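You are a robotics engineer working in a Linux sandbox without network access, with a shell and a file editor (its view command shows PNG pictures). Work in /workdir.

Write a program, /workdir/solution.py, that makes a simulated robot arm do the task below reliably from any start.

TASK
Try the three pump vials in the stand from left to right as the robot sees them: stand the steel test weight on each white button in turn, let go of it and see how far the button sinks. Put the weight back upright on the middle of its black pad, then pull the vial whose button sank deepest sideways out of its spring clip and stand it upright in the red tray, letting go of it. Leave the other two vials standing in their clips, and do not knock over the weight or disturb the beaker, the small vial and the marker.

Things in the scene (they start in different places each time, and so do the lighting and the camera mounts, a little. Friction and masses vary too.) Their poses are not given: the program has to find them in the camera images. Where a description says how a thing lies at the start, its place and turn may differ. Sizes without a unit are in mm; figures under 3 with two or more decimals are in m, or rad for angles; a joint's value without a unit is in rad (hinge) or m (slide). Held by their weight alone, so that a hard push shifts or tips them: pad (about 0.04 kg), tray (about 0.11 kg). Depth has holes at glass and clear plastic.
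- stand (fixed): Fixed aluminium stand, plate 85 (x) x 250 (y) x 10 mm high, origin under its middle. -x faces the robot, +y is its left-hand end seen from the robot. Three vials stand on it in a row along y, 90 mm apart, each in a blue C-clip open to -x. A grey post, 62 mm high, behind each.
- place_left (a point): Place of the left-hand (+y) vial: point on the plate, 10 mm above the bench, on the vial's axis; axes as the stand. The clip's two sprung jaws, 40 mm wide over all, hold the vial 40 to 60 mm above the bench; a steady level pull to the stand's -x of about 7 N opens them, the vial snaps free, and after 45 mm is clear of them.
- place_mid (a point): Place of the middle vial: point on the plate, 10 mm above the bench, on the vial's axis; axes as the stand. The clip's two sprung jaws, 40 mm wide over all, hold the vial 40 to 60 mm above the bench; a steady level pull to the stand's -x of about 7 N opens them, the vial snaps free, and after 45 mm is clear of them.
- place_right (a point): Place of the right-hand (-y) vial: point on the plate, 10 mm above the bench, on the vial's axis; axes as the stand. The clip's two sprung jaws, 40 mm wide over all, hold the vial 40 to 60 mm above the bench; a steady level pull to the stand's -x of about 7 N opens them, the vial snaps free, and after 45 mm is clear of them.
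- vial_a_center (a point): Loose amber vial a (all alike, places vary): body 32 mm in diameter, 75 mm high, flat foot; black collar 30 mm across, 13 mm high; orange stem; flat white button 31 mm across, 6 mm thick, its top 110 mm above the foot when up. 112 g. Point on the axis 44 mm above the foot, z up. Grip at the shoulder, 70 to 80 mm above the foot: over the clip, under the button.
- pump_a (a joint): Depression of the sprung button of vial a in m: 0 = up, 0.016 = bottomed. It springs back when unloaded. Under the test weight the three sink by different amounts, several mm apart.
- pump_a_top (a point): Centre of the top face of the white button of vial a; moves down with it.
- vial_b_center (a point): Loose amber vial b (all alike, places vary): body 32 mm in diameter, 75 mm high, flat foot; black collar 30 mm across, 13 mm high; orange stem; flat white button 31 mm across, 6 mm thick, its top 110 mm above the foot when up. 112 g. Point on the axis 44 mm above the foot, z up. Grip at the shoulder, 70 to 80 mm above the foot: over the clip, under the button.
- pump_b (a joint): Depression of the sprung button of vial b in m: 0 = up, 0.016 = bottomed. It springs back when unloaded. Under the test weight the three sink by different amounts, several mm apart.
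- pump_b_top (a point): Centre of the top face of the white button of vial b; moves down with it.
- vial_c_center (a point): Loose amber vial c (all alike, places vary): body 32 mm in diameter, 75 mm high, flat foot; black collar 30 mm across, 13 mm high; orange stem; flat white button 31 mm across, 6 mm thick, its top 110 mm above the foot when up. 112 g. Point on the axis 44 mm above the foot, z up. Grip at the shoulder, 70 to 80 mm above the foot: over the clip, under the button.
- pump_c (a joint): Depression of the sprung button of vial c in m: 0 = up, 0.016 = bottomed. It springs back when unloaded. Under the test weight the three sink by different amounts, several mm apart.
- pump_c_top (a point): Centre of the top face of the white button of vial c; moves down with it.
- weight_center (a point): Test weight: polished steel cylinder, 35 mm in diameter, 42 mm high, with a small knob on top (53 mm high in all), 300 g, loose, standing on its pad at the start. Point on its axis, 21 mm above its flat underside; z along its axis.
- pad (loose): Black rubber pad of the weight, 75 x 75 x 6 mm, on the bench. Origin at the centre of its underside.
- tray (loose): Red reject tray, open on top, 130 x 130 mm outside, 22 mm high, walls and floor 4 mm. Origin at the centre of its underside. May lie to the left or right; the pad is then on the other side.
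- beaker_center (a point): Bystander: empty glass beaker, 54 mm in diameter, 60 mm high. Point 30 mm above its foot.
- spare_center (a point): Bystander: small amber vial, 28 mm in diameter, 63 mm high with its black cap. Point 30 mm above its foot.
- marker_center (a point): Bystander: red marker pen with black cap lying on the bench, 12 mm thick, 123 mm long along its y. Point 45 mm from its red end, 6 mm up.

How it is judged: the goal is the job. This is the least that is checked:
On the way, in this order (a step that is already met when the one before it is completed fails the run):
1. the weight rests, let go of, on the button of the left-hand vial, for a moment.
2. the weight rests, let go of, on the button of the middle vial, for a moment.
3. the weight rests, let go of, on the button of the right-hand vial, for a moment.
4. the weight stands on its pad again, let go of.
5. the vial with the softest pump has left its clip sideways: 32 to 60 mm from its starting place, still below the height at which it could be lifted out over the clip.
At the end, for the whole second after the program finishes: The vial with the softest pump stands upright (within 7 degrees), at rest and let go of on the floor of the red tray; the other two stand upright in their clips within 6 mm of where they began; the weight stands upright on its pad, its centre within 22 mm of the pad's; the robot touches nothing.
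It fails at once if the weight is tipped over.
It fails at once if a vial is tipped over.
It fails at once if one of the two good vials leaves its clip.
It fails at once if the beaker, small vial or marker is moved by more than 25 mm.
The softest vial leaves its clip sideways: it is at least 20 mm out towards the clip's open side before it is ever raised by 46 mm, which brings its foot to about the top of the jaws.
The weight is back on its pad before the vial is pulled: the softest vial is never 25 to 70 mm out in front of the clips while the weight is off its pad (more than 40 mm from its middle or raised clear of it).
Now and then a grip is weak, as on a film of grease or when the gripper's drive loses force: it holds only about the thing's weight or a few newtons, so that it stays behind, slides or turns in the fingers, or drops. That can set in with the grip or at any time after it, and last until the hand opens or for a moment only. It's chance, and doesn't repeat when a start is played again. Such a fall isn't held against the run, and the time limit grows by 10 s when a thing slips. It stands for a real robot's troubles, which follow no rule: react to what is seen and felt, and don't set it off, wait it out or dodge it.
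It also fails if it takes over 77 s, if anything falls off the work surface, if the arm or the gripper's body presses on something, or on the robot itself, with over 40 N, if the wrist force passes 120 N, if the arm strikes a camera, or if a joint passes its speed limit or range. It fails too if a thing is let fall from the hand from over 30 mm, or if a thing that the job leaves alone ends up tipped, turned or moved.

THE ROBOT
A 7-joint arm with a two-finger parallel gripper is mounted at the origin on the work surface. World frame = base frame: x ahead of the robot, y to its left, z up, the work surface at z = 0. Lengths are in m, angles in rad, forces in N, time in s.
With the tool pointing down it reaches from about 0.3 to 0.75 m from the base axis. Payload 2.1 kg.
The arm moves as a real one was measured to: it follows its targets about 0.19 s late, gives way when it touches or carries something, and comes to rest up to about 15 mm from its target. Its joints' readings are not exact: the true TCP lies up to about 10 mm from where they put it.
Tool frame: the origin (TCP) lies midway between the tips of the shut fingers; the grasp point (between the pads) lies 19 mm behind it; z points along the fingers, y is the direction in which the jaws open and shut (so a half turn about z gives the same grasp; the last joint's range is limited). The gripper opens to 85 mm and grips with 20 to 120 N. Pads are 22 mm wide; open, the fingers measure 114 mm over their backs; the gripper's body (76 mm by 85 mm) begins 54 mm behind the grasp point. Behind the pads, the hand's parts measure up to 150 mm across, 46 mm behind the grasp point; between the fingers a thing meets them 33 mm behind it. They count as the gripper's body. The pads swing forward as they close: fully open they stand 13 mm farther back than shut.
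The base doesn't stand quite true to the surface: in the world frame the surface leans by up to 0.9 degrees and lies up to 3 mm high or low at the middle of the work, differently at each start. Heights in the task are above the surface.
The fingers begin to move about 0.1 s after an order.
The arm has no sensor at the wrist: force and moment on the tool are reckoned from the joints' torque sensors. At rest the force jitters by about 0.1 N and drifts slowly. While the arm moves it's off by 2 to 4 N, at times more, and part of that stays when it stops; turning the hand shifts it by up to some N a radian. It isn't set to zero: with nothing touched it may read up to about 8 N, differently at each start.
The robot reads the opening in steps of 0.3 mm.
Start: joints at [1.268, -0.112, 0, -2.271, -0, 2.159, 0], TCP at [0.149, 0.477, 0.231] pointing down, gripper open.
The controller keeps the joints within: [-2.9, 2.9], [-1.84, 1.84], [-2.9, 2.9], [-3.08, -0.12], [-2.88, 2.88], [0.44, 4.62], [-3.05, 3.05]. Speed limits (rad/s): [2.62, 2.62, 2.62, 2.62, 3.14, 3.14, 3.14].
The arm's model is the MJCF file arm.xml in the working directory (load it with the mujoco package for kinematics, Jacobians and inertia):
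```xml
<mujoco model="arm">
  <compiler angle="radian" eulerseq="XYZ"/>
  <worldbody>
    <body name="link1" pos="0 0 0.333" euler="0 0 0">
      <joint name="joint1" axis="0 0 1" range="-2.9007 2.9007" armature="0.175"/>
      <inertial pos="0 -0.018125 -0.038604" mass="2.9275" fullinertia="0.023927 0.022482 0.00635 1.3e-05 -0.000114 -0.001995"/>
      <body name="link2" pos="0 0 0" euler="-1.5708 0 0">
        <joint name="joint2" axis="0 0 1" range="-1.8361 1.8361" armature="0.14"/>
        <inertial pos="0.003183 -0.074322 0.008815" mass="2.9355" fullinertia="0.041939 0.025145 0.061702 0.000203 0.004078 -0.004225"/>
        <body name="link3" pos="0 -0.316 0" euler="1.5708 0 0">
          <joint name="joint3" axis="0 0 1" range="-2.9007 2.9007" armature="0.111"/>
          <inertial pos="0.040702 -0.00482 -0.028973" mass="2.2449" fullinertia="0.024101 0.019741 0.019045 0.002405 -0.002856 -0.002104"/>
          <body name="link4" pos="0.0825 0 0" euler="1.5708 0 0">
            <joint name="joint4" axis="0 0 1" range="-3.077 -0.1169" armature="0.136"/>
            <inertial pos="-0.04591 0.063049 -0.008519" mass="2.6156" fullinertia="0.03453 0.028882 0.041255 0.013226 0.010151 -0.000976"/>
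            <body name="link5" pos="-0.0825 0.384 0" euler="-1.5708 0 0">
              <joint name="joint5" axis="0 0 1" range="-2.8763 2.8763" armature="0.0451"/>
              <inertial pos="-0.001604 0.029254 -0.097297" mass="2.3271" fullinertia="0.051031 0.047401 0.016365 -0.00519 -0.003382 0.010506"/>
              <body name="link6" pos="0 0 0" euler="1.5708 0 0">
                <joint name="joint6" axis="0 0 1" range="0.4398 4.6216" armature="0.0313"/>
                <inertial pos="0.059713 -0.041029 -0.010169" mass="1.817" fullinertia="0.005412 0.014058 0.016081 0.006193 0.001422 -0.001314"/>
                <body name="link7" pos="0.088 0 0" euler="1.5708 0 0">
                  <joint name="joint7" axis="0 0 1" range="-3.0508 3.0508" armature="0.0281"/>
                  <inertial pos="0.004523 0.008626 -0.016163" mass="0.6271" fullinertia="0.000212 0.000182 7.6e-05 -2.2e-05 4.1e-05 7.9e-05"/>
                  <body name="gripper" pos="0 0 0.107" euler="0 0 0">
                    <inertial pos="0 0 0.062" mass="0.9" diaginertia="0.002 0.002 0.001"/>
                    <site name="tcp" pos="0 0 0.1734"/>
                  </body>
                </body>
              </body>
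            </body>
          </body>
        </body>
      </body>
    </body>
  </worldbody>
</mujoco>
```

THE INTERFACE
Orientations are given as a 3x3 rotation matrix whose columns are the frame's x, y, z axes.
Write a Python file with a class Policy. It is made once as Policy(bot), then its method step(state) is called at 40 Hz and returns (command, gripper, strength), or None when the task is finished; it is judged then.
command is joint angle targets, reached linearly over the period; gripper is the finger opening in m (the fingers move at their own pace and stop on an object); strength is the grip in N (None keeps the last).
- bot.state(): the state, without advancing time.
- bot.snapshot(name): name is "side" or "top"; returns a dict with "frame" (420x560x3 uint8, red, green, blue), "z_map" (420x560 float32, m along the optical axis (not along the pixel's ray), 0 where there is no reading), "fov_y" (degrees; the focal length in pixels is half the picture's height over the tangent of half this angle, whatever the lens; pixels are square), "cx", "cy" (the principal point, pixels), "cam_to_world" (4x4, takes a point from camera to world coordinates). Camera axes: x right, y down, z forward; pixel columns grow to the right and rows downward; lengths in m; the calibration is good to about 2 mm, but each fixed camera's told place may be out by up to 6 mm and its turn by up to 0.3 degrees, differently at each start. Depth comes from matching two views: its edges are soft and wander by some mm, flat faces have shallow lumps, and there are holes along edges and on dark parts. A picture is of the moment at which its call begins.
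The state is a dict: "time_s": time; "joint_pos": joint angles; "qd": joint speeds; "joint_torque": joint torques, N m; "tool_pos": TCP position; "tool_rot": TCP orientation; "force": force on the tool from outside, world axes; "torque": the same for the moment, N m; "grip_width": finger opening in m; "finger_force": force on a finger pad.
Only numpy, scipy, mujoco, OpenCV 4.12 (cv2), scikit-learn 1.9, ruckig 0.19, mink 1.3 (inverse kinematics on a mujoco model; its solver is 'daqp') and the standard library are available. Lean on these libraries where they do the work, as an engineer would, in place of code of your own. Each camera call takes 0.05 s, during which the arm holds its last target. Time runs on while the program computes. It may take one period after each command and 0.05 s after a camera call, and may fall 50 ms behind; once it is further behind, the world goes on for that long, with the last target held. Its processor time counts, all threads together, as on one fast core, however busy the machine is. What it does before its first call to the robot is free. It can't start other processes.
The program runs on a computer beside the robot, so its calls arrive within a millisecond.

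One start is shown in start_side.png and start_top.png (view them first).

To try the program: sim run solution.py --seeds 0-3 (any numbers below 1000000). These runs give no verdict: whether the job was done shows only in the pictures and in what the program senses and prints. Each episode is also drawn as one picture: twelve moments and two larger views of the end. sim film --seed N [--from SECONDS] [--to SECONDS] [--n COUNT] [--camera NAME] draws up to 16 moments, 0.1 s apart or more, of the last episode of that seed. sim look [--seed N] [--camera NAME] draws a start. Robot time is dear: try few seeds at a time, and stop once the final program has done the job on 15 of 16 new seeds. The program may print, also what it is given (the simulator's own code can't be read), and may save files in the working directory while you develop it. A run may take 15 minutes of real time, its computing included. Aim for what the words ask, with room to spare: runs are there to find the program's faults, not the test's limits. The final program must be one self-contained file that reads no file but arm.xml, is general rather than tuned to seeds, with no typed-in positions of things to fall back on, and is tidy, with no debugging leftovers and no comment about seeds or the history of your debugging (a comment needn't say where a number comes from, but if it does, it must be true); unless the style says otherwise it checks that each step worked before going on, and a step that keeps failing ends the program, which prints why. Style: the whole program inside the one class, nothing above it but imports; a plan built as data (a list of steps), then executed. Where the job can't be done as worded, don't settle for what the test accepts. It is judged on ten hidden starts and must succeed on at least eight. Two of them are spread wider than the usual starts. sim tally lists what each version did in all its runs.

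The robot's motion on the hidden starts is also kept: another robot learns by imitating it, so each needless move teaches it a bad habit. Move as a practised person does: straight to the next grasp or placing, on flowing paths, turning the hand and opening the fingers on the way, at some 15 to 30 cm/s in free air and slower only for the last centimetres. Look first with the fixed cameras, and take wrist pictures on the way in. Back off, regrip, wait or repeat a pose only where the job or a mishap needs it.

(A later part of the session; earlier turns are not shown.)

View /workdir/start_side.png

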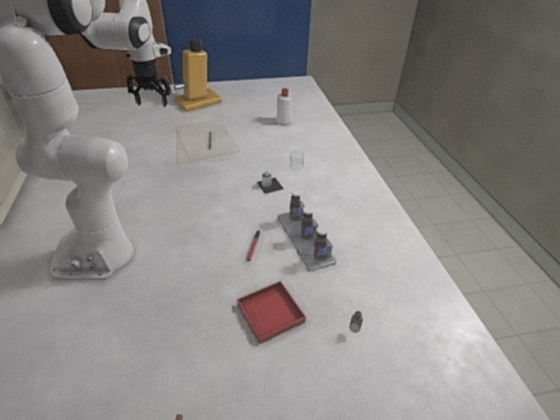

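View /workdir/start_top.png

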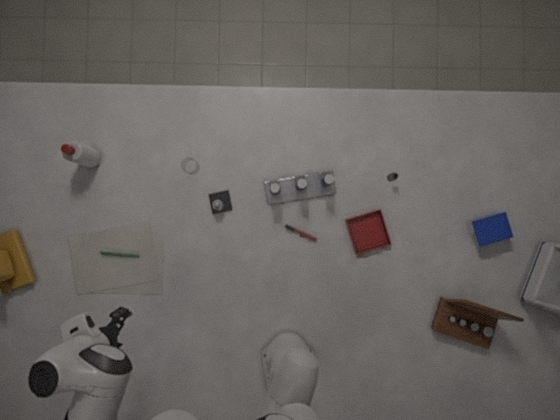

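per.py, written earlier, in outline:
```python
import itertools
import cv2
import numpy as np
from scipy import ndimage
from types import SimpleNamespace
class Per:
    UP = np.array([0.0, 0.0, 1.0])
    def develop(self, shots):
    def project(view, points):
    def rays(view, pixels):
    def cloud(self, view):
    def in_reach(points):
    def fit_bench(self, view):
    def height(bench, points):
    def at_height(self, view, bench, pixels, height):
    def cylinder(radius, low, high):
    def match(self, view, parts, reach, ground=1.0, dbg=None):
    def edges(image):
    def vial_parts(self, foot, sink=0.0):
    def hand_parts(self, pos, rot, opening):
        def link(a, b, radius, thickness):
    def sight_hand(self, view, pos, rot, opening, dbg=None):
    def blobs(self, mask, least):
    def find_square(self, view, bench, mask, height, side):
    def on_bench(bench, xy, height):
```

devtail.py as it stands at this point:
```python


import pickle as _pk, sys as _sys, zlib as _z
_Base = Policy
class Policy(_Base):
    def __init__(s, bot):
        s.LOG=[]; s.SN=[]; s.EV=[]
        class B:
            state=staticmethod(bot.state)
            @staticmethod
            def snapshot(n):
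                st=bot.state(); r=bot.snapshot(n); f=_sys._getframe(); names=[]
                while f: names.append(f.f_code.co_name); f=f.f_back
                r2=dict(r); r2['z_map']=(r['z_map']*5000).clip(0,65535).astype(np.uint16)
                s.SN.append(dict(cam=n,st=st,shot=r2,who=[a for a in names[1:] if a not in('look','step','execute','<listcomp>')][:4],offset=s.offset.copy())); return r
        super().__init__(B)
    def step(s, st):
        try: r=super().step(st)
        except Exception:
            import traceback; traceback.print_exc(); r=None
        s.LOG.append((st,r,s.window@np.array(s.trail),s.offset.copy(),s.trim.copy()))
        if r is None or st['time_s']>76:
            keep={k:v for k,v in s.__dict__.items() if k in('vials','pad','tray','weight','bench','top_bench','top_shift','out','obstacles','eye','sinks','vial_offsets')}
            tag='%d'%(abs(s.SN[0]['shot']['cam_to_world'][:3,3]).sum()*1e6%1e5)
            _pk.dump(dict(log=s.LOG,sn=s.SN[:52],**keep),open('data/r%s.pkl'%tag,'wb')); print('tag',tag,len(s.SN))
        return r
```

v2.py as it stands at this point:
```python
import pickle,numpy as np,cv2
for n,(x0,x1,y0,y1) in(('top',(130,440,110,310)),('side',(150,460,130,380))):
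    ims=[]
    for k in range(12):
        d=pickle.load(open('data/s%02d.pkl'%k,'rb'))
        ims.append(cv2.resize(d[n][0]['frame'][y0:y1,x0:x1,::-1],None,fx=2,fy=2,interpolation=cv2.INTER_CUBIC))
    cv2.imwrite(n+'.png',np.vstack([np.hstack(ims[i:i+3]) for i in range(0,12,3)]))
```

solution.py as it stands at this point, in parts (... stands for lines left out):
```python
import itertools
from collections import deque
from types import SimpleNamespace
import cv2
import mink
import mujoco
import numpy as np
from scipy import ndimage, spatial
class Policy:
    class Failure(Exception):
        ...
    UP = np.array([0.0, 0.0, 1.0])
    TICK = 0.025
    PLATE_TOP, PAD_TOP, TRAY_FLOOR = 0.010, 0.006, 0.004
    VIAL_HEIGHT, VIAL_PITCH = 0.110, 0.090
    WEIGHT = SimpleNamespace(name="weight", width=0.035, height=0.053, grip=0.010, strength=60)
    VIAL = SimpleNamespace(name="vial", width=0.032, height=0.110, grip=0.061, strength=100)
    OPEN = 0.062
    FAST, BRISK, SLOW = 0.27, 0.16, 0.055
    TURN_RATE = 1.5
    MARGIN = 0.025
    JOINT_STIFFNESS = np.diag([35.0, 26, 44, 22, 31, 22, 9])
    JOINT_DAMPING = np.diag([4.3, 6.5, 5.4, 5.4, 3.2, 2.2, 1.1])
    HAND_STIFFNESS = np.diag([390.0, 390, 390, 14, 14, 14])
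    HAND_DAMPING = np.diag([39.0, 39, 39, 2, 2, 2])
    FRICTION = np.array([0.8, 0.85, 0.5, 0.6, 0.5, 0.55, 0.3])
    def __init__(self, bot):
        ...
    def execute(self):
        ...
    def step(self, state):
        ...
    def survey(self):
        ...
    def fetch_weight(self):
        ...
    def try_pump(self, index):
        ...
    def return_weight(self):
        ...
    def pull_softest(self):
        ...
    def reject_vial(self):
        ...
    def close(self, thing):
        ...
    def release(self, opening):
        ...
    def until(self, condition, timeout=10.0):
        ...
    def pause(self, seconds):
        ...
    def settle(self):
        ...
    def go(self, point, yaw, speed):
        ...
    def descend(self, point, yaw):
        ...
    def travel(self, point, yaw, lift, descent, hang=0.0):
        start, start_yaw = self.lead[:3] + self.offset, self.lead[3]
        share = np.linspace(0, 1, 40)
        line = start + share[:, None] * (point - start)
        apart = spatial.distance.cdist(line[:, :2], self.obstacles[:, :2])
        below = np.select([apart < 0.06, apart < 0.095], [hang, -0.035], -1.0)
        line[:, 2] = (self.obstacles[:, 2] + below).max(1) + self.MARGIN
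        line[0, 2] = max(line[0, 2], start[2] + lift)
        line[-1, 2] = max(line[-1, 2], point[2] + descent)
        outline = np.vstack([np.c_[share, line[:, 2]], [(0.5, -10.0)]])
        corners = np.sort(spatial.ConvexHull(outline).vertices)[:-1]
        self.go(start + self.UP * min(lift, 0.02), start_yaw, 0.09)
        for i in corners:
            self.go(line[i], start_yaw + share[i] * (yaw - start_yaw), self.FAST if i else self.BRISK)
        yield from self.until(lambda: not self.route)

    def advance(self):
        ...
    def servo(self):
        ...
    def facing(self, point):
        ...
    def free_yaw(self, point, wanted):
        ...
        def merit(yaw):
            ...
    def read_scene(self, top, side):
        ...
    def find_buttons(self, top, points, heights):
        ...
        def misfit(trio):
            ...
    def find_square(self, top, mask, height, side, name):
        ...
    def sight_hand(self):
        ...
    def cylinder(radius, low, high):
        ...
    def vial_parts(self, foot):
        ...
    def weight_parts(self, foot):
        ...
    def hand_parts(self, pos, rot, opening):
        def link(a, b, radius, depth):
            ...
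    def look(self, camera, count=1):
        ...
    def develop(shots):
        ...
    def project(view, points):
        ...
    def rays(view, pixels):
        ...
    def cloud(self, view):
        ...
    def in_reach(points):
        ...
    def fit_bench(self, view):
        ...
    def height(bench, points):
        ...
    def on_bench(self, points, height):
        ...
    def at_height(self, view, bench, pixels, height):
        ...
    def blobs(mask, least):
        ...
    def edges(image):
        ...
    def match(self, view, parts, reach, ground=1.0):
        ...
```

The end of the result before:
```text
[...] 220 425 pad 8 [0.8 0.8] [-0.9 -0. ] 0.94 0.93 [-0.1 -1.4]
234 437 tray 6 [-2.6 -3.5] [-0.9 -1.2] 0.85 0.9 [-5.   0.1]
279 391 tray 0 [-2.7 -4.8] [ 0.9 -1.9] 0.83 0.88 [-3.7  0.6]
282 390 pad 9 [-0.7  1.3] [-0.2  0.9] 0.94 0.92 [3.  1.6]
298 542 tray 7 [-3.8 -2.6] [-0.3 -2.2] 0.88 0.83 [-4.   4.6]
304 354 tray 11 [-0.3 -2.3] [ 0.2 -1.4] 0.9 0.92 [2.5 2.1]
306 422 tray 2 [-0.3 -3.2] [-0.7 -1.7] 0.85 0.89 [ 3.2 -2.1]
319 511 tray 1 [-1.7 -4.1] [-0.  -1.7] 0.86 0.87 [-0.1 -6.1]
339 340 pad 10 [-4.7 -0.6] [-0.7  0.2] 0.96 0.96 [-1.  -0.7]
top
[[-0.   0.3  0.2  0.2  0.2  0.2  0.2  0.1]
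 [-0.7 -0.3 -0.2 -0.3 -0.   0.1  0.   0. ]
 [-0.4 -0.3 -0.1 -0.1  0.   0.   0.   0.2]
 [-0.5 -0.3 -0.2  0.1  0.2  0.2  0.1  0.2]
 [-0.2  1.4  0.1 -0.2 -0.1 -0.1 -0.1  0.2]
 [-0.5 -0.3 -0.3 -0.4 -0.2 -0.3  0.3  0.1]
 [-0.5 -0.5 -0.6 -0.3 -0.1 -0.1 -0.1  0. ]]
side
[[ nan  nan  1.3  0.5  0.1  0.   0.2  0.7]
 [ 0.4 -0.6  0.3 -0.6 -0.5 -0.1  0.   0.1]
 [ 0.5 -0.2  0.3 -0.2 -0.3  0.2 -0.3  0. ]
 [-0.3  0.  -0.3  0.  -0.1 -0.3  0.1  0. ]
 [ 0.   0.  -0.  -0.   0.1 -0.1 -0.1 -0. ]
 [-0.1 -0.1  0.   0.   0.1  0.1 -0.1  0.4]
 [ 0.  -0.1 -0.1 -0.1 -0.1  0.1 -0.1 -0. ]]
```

```bash
cd /workdir; rm data/x*.pkl; cat solution.py devtail.py > dev.py; sim run dev.py --seeds 3-4
cat > an.py <<'E'
import pickle,numpy as np,cv2,sys
from solution import Policy
from per import sheet
np.set_printoptions(precision=1,suppress=True,linewidth=190)
def load(tag):
    d=pickle.load(open('data/r%s.pkl'%tag,'rb'));p=Policy.__new__(Policy);p.__dict__.update(d)
    for s in d['sn']: s['shot']['z_map']=s['shot']['z_map'].astype(np.float32)/5000
    return p
def crops(p):
    ims=[]
    for s in p.sn[4:]:
        if s['cam']!='side': continue
        v=p.develop([s['shot']]);c=p.project(v,s['st']['tool_pos']+s['offset']).round()
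        a=cv2.resize(cv2.getRectSubPix(s['shot']['frame'][...,::-1].copy(),(41,55),tuple(c)),None,fx=6,fy=6,interpolation=cv2.INTER_CUBIC)
        cv2.putText(a,'%.1f %s'%(s['st']['time_s'],s['who'][0][:14]),(2,14),0,.5,(0,255,255));ims.append(a)
    return ims
def plot(p,name='o2.png'):
    L=p.log[:-1];t=np.array([l[0]['time_s'] for l in L]);x=np.array([l[0]['tool_pos'] for l in L]);r=np.array([l[2][:3] for l in L])
    rd=np.stack([np.interp(t-.125,t,r[:,j]) for j in range(3)],1)
    P=[('pos',x-x.mean(0),.4),('err',x-rd,.012),('speed',np.linalg.norm(np.gradient(x,t,axis=0),axis=1)[:,None],.4),('F',np.array([l[0]['force'] for l in L])-L[0][0]['force'],12),('w,ff',np.array([(l[0]['grip_width']/.085,l[0]['finger_force']/120) for l in L]),1.05)]
    im=np.full((240*len(P),2000,3),255,np.uint8);k=1990/t[-1]
    for i,(n,y,sc) in enumerate(P):
        for s in range(int(t[-1])+1): cv2.line(im,(int(s*k),240*i),(int(s*k),240*i+240),(225,)*3);cv2.putText(im,str(s),(int(s*k),240*i+236),0,.35,(0,0,0))
        for g in(0,.5,-.5): cv2.line(im,(0,int(240*i+120-g*115)),(2000,int(240*i+120-g*115)),(200,)*3)
        for j in range(y.shape[1]): cv2.polylines(im,[np.c_[t*k,240*i+120-np.clip(y[:,j]/sc,-1,1)*115].astype(np.int32)],False,[(0,0,255),(0,160,0),(255,0,0)][j])
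        cv2.putText(im,'%s +-%g'%(n,sc),(5,240*i+15),0,.5,(0,0,0))
    cv2.imwrite(name,im)
if __name__=='__main__':
    ps=[load(t) for t in sys.argv[1:]];sheet([a for p in ps for a in crops(p)],9);plot(ps[0])
    for p in ps:
        for s in p.sn: print('%.2f'%s['st']['time_s'],s['who'][:2],s['offset']*1e3,s['st']['tool_pos']*1e3,s['st']['grip_width'],s['st']['finger_force'])
E
ls data
```

```text
seed 3: stopped at 2.13 s: the force at the wrist passed 120 N (2.13 s, 0.07 s of it while the program computed)
  peaks (forces smoothed over 0.04 s; joint_speed as a share of its limit): {'wrist_N': 149.14, 'joint_speed': 0.76}
seed 4: stopped at 2.08 s: the force at the wrist passed 120 N (2.08 s, 0.07 s of it while the program computed)
  peaks (forces smoothed over 0.04 s; joint_speed as a share of its limit): {'wrist_N': 170.21, 'joint_speed': 0.76}
seed 3 drawn, picture: /workdir/pics/film_21_3.png
seed 4 drawn, picture: /workdir/pics/film_21_4.png
2 run
c00.pkl
c01.pkl
c02.pkl
c03.pkl
c04.pkl
s00.pkl
s01.pkl
s02.pkl
s03.pkl
s04.pkl
s05.pkl
s06.pkl
s07.pkl
s08.pkl
s09.pkl
s10.pkl
s11.pkl
```

View /workdir/pics/film_21_3.png

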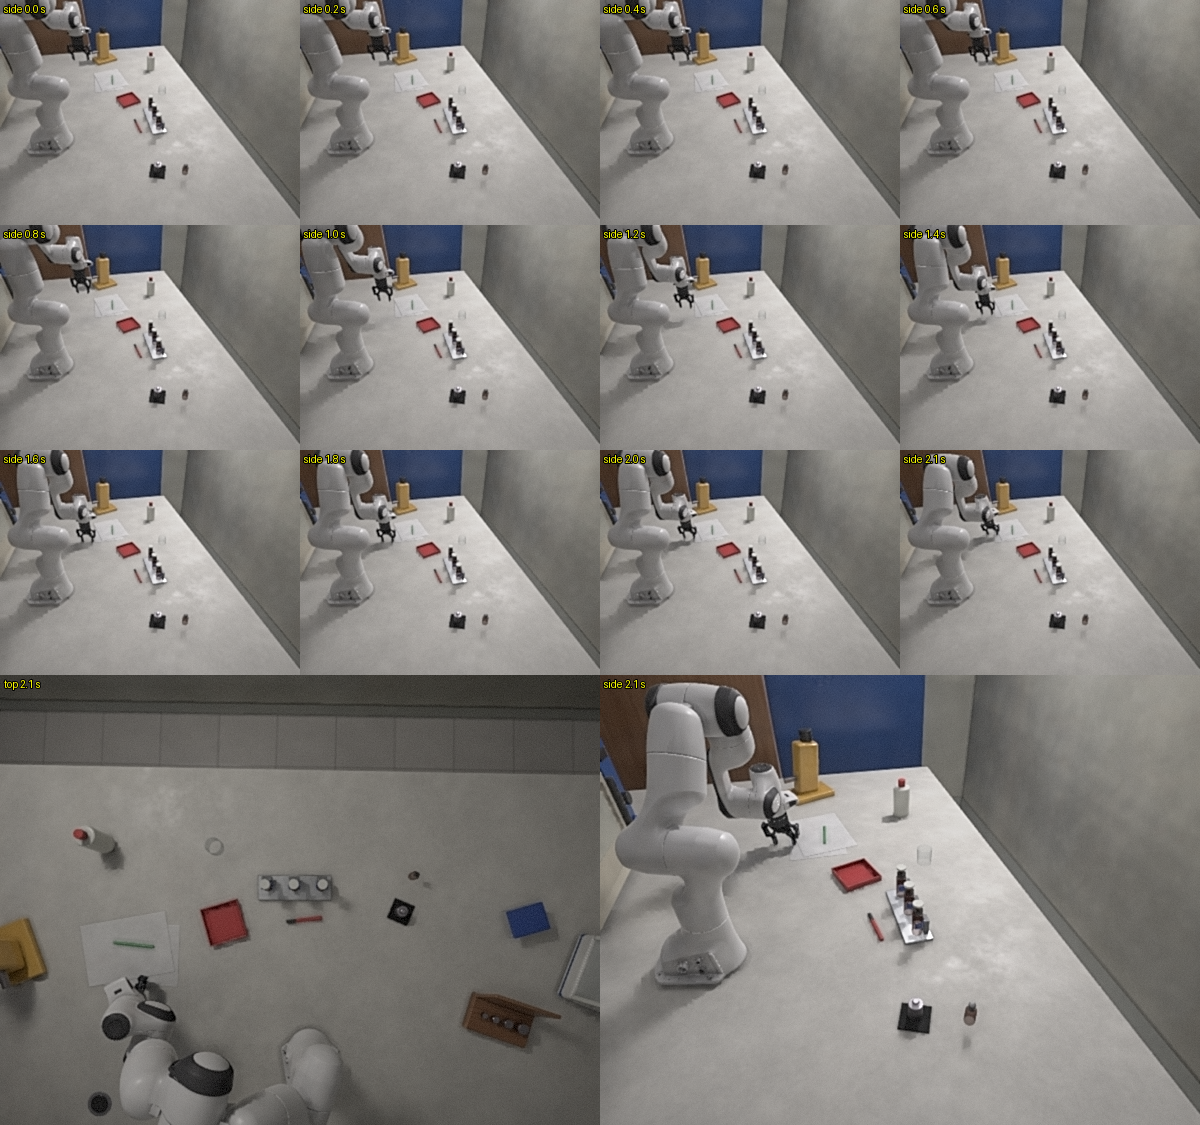

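```bash
cd /workdir; python - <<'E'
s=open('solution.py').read()
s=s.replace("[(0.5, -10.0)]","[(0, -10), (1, -10)]").replace(".vertices)[:-1]",".vertices)[:-2]")
open('solution.py','w').write(s)
E
cat > fake.py <<'E'
import numpy as np,mujoco,pickle,sys
from collections import deque
from solution import Policy
import an
Kq=np.array([40,30,50,25,35,25,10.]);Dq=np.array([4,6,5,5,3,2,1.]);Kx=np.repeat([400.,15],3);Dx=np.repeat([37.,2],3)
class Bot:
    def __init__(s,k):
        s.D=pickle.load(open('data/s%02d.pkl'%k,'rb'));m=s.m=mujoco.MjModel.from_xml_path('arm.xml');m.opt.gravity[:]=0;m.opt.timestep=.00125;m.dof_frictionloss[:]=[.9,.9,.6,.66,.6,.6,.32];m.opt.noslip_iterations=5;m.dof_solref[:,0]=.004;m.dof_solimp[:,:2]=.999
        d=s.d=mujoco.MjData(m);d.qpos[:]=[1.268,-.112,0,-2.271,0,2.159,0];mujoco.mj_forward(m,d);s.last=d.qpos.copy();s.cm=deque([s.last]*44,44);s.w=s.wt=.085
    def state(s):
        d=s.d;return dict(time_s=d.time,joint_pos=d.qpos.copy(),qd=d.qvel.copy(),tool_pos=d.site_xpos[0].copy(),tool_rot=d.site_xmat[0].reshape(3,3).copy(),force=np.zeros(3),grip_width=s.w,finger_force=60.*(s.w<.0345))
    def tick(s,cmd):
        m,d=s.m,s.d;J=np.zeros((6,7));s.w+=np.clip(max(s.wt,.034)-s.w,-.004,.004)
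        for i in range(20):
            s.cm.append(s.last+(cmd-s.last)*(i+1)/20);mujoco.mj_jacBody(m,d,J[:3],J[3:],m.nbody-1);e=s.cm[0]-d.qpos
            d.qfrc_applied[:]=.9*Kq*e-1.08*Dq*d.qvel+J.T@(Kx*(J@e)-Dx*(J@d.qvel))-d.qfrc_bias;mujoco.mj_step(m,d)
        s.last=cmd
    def snapshot(s,n): s.tick(s.last);s.tick(s.last);return s.D[n][0]
def run(k,P=Policy):
    b=Bot(k);p=P(b);p.log=[]
    while b.d.time<80:
        st=b.state();r=p.step(st);p.log.append((st,r,p.window@np.array(p.trail)))
        if r is None:break
        s=b.wt=r[1];b.tick(r[0])
    x=np.array([l[0]['tool_pos'] for l in p.log]);print(k,'T %.1f'%b.d.time,'zmin %.3f'%x[:,2].min(),'qd',abs(np.array([l[0]['qd'] for l in p.log])).max(0));return p
if __name__=='__main__':
    for k in sys.argv[1:]: p=run(int(k))
    an.plot(p)
E
python fake.py 0 4 2
```

View /workdir/o2.png

```text
0 T 29.2 zmin 0.015 qd [0.8 0.6 0.1 0.8 0.  0.5 1.2]
4 T 25.8 zmin 0.022 qd [0.6 0.5 0.  0.8 0.  0.6 1.3]
2 T 28.3 zmin 0.002 qd [0.8 0.6 0.  0.7 0.  0.4 1.4]
```

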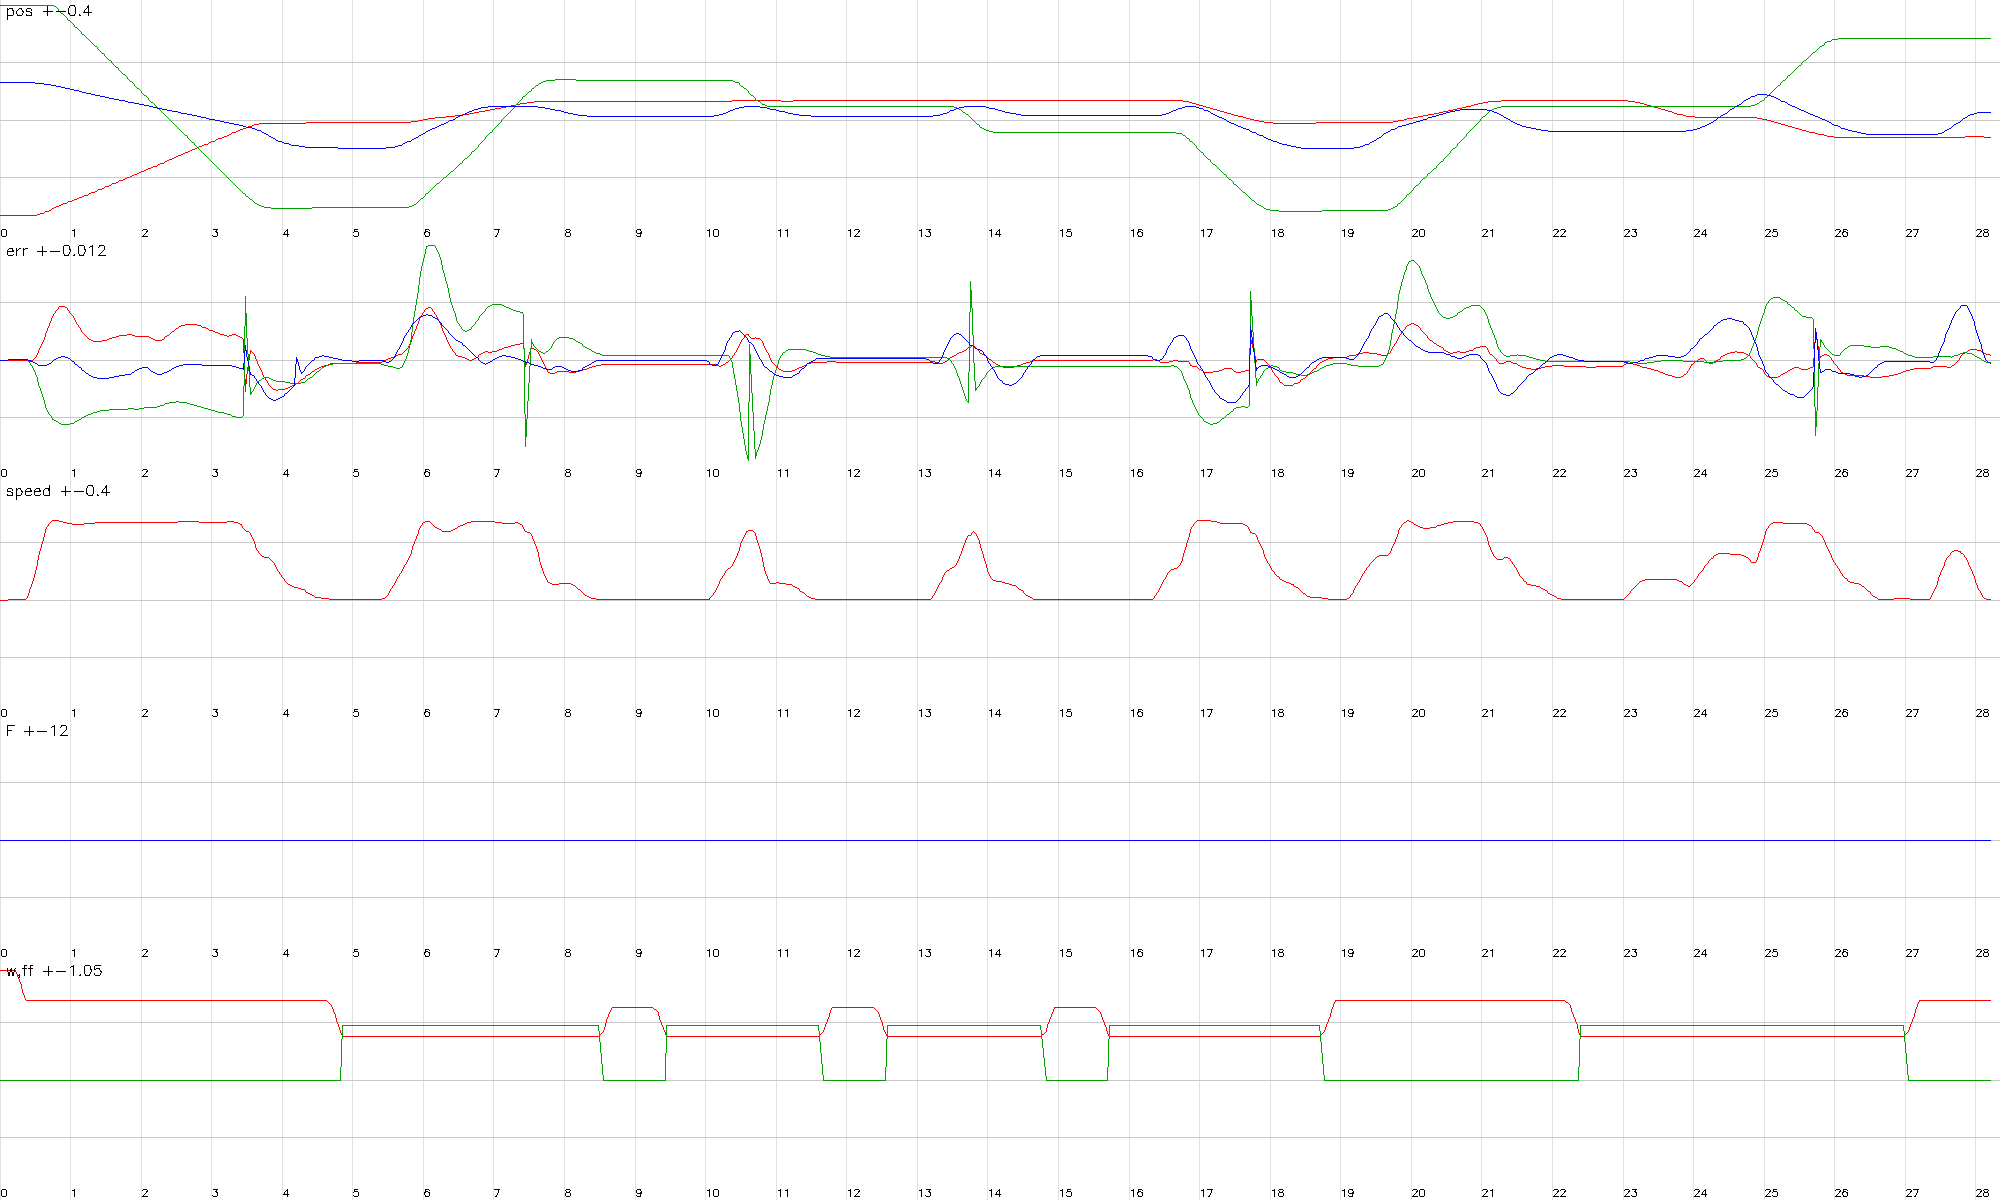

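```bash
cd /workdir; cat solution.py devtail.py > dev.py; sim run dev.py --seeds 3-4 | tee log.txt; python an.py $(grep -o 'tag [0-9]*' log.txt | cut -c5-)
```

View /workdir/o.png

View /workdir/o2.png

```text
seed 3: ran (32.01 s, 0.06 s of it while the program computed)
  peaks (forces smoothed over 0.04 s; joint_speed as a share of its limit): {'wrist_N': 10.65, 'joint_speed': 0.45}
  printed:
    tag 8568 31
seed 4: ran (30.15 s, 0.12 s of it while the program computed)
  peaks (forces smoothed over 0.04 s; joint_speed as a share of its limit): {'wrist_N': 16.1, 'joint_speed': 0.59}
  printed:
    tag 14217 31
seed 3 drawn, picture: /workdir/pics/film_23_3.png
seed 4 drawn, picture: /workdir/pics/film_23_4.png
2 run
0.00 ['survey', 'main'] [0. 0. 0.] [149.5 477.6 232.1] 0.08552599999999999 0.0
0.05 ['survey', 'main'] [0. 0. 0.] [149.5 477.6 232.2] 0.08552599999999999 0.0
0.10 ['survey', 'main'] [0. 0. 0.] [149.5 477.6 232.1] 0.08552599999999999 0.0
0.15 ['survey', 'main'] [0. 0. 0.] [149.5 477.6 232.1] 0.08552599999999999 0.0
3.41 ['sight_hand', 'fetch_weight'] [0. 0. 0.] [ 440.4 -208.6   86.1] 0.061992 0.0
4.08 ['sight_hand', 'fetch_weight'] [ 2.4  8.5 -9.2] [ 468.1 -294.7   28.1] 0.061992 0.0
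4.63 ['sight_hand', 'fetch_weight'] [ 2.7  7.8 -7.6] [ 469.9 -292.4   12.9] 0.061992 0.0
7.31 ['sight_hand', 'try_pump'] [ 2.8  8.2 -8.3] [530.7  68.8 157.4] 0.033579 59.76365804672241
8.78 ['sight_hand', 'try_pump'] [  0.8   9.4 -11.5] [547.9 148.5 127.2] 0.033579 59.7798889875412
9.23 ['try_pump', 'main'] [  0.5  10.  -12.5] [547.4 149.6 127. ] 0.055964999999999994 0.0
9.38 ['try_pump', 'main'] [  0.5  10.  -12.5] [547.4 149.6 127. ] 0.055964999999999994 0.0
9.53 ['try_pump', 'main'] [  0.5  10.  -12.5] [547.4 149.6 127. ] 0.055964999999999994 0.0
9.71 ['try_pump', 'main'] [  0.5  10.  -12.5] [547.4 149.6 127. ] 0.055964999999999994 0.0
10.98 ['sight_hand', 'try_pump'] [  0.5  10.  -12.5] [544.6 135.9 154.4] 0.033579 60.49525737762451
12.31 ['sight_hand', 'try_pump'] [  0.4  10.  -12. ] [548.2  58.8 128.3] 0.033579 60.487929582595825
12.76 ['try_pump', 'main'] [  1.3  10.2 -12.1] [548.3  60.7 128. ] 0.055964999999999994 0.0
12.91 ['try_pump', 'main'] [  1.3  10.2 -12.1] [548.3  60.7 128.1] 0.055964999999999994 0.0
13.08 ['try_pump', 'main'] [  1.3  10.2 -12.1] [548.3  60.7 128. ] 0.055964999999999994 0.0
13.23 ['try_pump', 'main'] [  1.3  10.2 -12.1] [548.3  60.7 128. ] 0.055964999999999994 0.0
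14.51 ['sight_hand', 'try_pump'] [  1.3  10.2 -12.1] [548.3  48.1 155.2] 0.033005 59.69092905521393
16.03 ['sight_hand', 'try_pump'] [  1.2  10.2 -11.9] [549.9 -31.6 130. ] 0.033005 60.12242317199707
16.48 ['try_pump', 'main'] [  1.9   9.7 -11. ] [547.9 -28.7 122.4] 0.055964999999999994 0.0
16.63 ['try_pump', 'main'] [  1.9   9.7 -11. ] [547.7 -28.6 121.3] 0.055964999999999994 0.0
16.78 ['try_pump', 'main'] [  1.9   9.7 -11. ] [547.8 -28.6 121.3] 0.055964999999999994 0.0
16.93 ['try_pump', 'main'] [  1.9   9.7 -11. ] [547.8 -28.6 121.3] 0.055964999999999994 0.0
19.01 ['sight_hand', 'return_weight'] [  1.9   9.7 -11. ] [ 486.8 -234.7   86.2] 0.033005 59.39717710018158
20.11 ['sight_hand', 'return_weight'] [ 2.4  7.9 -7.8] [ 469.1 -303.    10. ] 0.033005 59.38762307167053
23.91 ['pull_softest', 'main'] [  1.3  10.2 -12.1] [547.2  58.1  72.1] 0.061992 0.0
27.33 ['reject_vial', 'main'] [  1.3  10.2 -12.1] [438.8 225.1 139.2] 0.028412999999999997 98.9220493286848
28.86 ['reject_vial', 'main'] [  1.3  10.2 -12.1] [421.2 296.7  65.6] 0.028412999999999997 99.5818830281496
30.66 ['reject_vial', 'main'] [  1.3  10.2 -12.1] [421.5 294.9 145. ] 0.061992 0.0
0.00 ['survey', 'main'] [0. 0. 0.] [149.5 477.6 232.1] 0.08552599999999999 0.0
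0.05 ['survey', 'main'] [0. 0. 0.] [149.5 477.6 232.1] 0.08552599999999999 0.0
0.10 ['survey', 'main'] [0. 0. 0.] [149.5 477.6 232.1] 0.08552599999999999 0.0
0.15 ['survey', 'main'] [0. 0. 0.] [149.5 477.6 232.1] 0.08552599999999999 0.0
3.16 ['sight_hand', 'fetch_weight'] [0. 0. 0.] [544.8 -79.1 116.5] 0.061992 0.0
3.86 ['sight_hand', 'fetch_weight'] [-5.1  0.3 -4.3] [ 592.  -143.2   36.3] 0.061992 0.0
4.38 ['sight_hand', 'fetch_weight'] [-5.4  1.1 -4.3] [ 593.3 -141.2   22.1] 0.061992 0.0
6.68 ['sight_hand', 'try_pump'] [-5.5  1.6 -4.6] [651.   79.3 163.7] 0.033579 59.874043464660645
8.23 ['sight_hand', 'try_pump'] [-6.8 -0.6 -4.3] [675.3 161.1 133.1] 0.033579 60.153515338897705
8.71 ['try_pump', 'main'] [-8.  -1.5 -4.1] [674.2 159.8 131.4] 0.055964999999999994 0.0
8.86 ['try_pump', 'main'] [-8.  -1.5 -4.1] [674.2 159.7 131.4] 0.055964999999999994 0.0
9.01 ['try_pump', 'main'] [-8.  -1.5 -4.1] [674.2 159.7 131.4] 0.055964999999999994 0.0
9.16 ['try_pump', 'main'] [-8.  -1.5 -4.1] [674.2 159.7 131.4] 0.055964999999999994 0.0
10.41 ['sight_hand', 'try_pump'] [-8.  -1.5 -4.1] [670.2 149.7 155.9] 0.033579 60.9744930267334
11.76 ['sight_hand', 'try_pump'] [-7.9 -1.6 -4.1] [649.   75.8 132.6] 0.033579 60.9822678565979
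12.21 ['try_pump', 'main'] [-7.2 -1.  -4.1] [649.5  76.4 132.3] 0.055964999999999994 0.0
12.36 ['try_pump', 'main'] [-7.2 -1.  -4.1] [649.5  76.4 132.3] 0.055964999999999994 0.0
12.51 ['try_pump', 'main'] [-7.2 -1.  -4.1] [649.6  76.3 132.3] 0.055964999999999994 0.0
12.66 ['try_pump', 'main'] [-7.2 -1.  -4.1] [649.6  76.3 132.3] 0.055964999999999994 0.0
13.93 ['sight_hand', 'try_pump'] [-7.2 -1.  -4.1] [648.8  62.8 159.2] 0.033579 60.8032500743866
15.38 ['sight_hand', 'try_pump'] [-6.9 -1.  -3.8] [623.1 -10.8 132. ] 0.033579 60.81731200218201
15.83 ['try_pump', 'main'] [-5.6  1.1 -4.6] [623.3 -11.5 131.5] 0.055964999999999994 0.0
15.98 ['try_pump', 'main'] [-5.6  1.1 -4.6] [623.2 -11.5 131.5] 0.055964999999999994 0.0
16.13 ['try_pump', 'main'] [-5.6  1.1 -4.6] [623.2 -11.5 131.5] 0.055964999999999994 0.0
16.28 ['try_pump', 'main'] [-5.6  1.1 -4.6] [623.2 -11.5 131.5] 0.055964999999999994 0.0
17.96 ['sight_hand', 'return_weight'] [-5.6  1.1 -4.6] [ 613. -106.  131.] 0.033291999999999995 60.63023328781128
19.46 ['sight_hand', 'return_weight'] [-5.   0.4 -3.8] [ 604.7 -150.8   28.8] 0.033291999999999995 61.977251172065735
22.68 ['pull_softest', 'main'] [-7.2 -1.  -4.1] [649.   76.4  76.6] 0.061992 0.0
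25.81 ['reject_vial', 'main'] [-7.2 -1.  -4.1] [514.7 152.5 156.1] 0.028412999999999997 98.86892851442099
26.93 ['reject_vial', 'main'] [-7.2 -1.  -4.1] [459.4 195.9  71.3] 0.028412999999999997 99.03164483606815
28.73 ['reject_vial', 'main'] [-7.2 -1.  -4.1] [461.8 196.7 153. ] 0.061992 0.0
```

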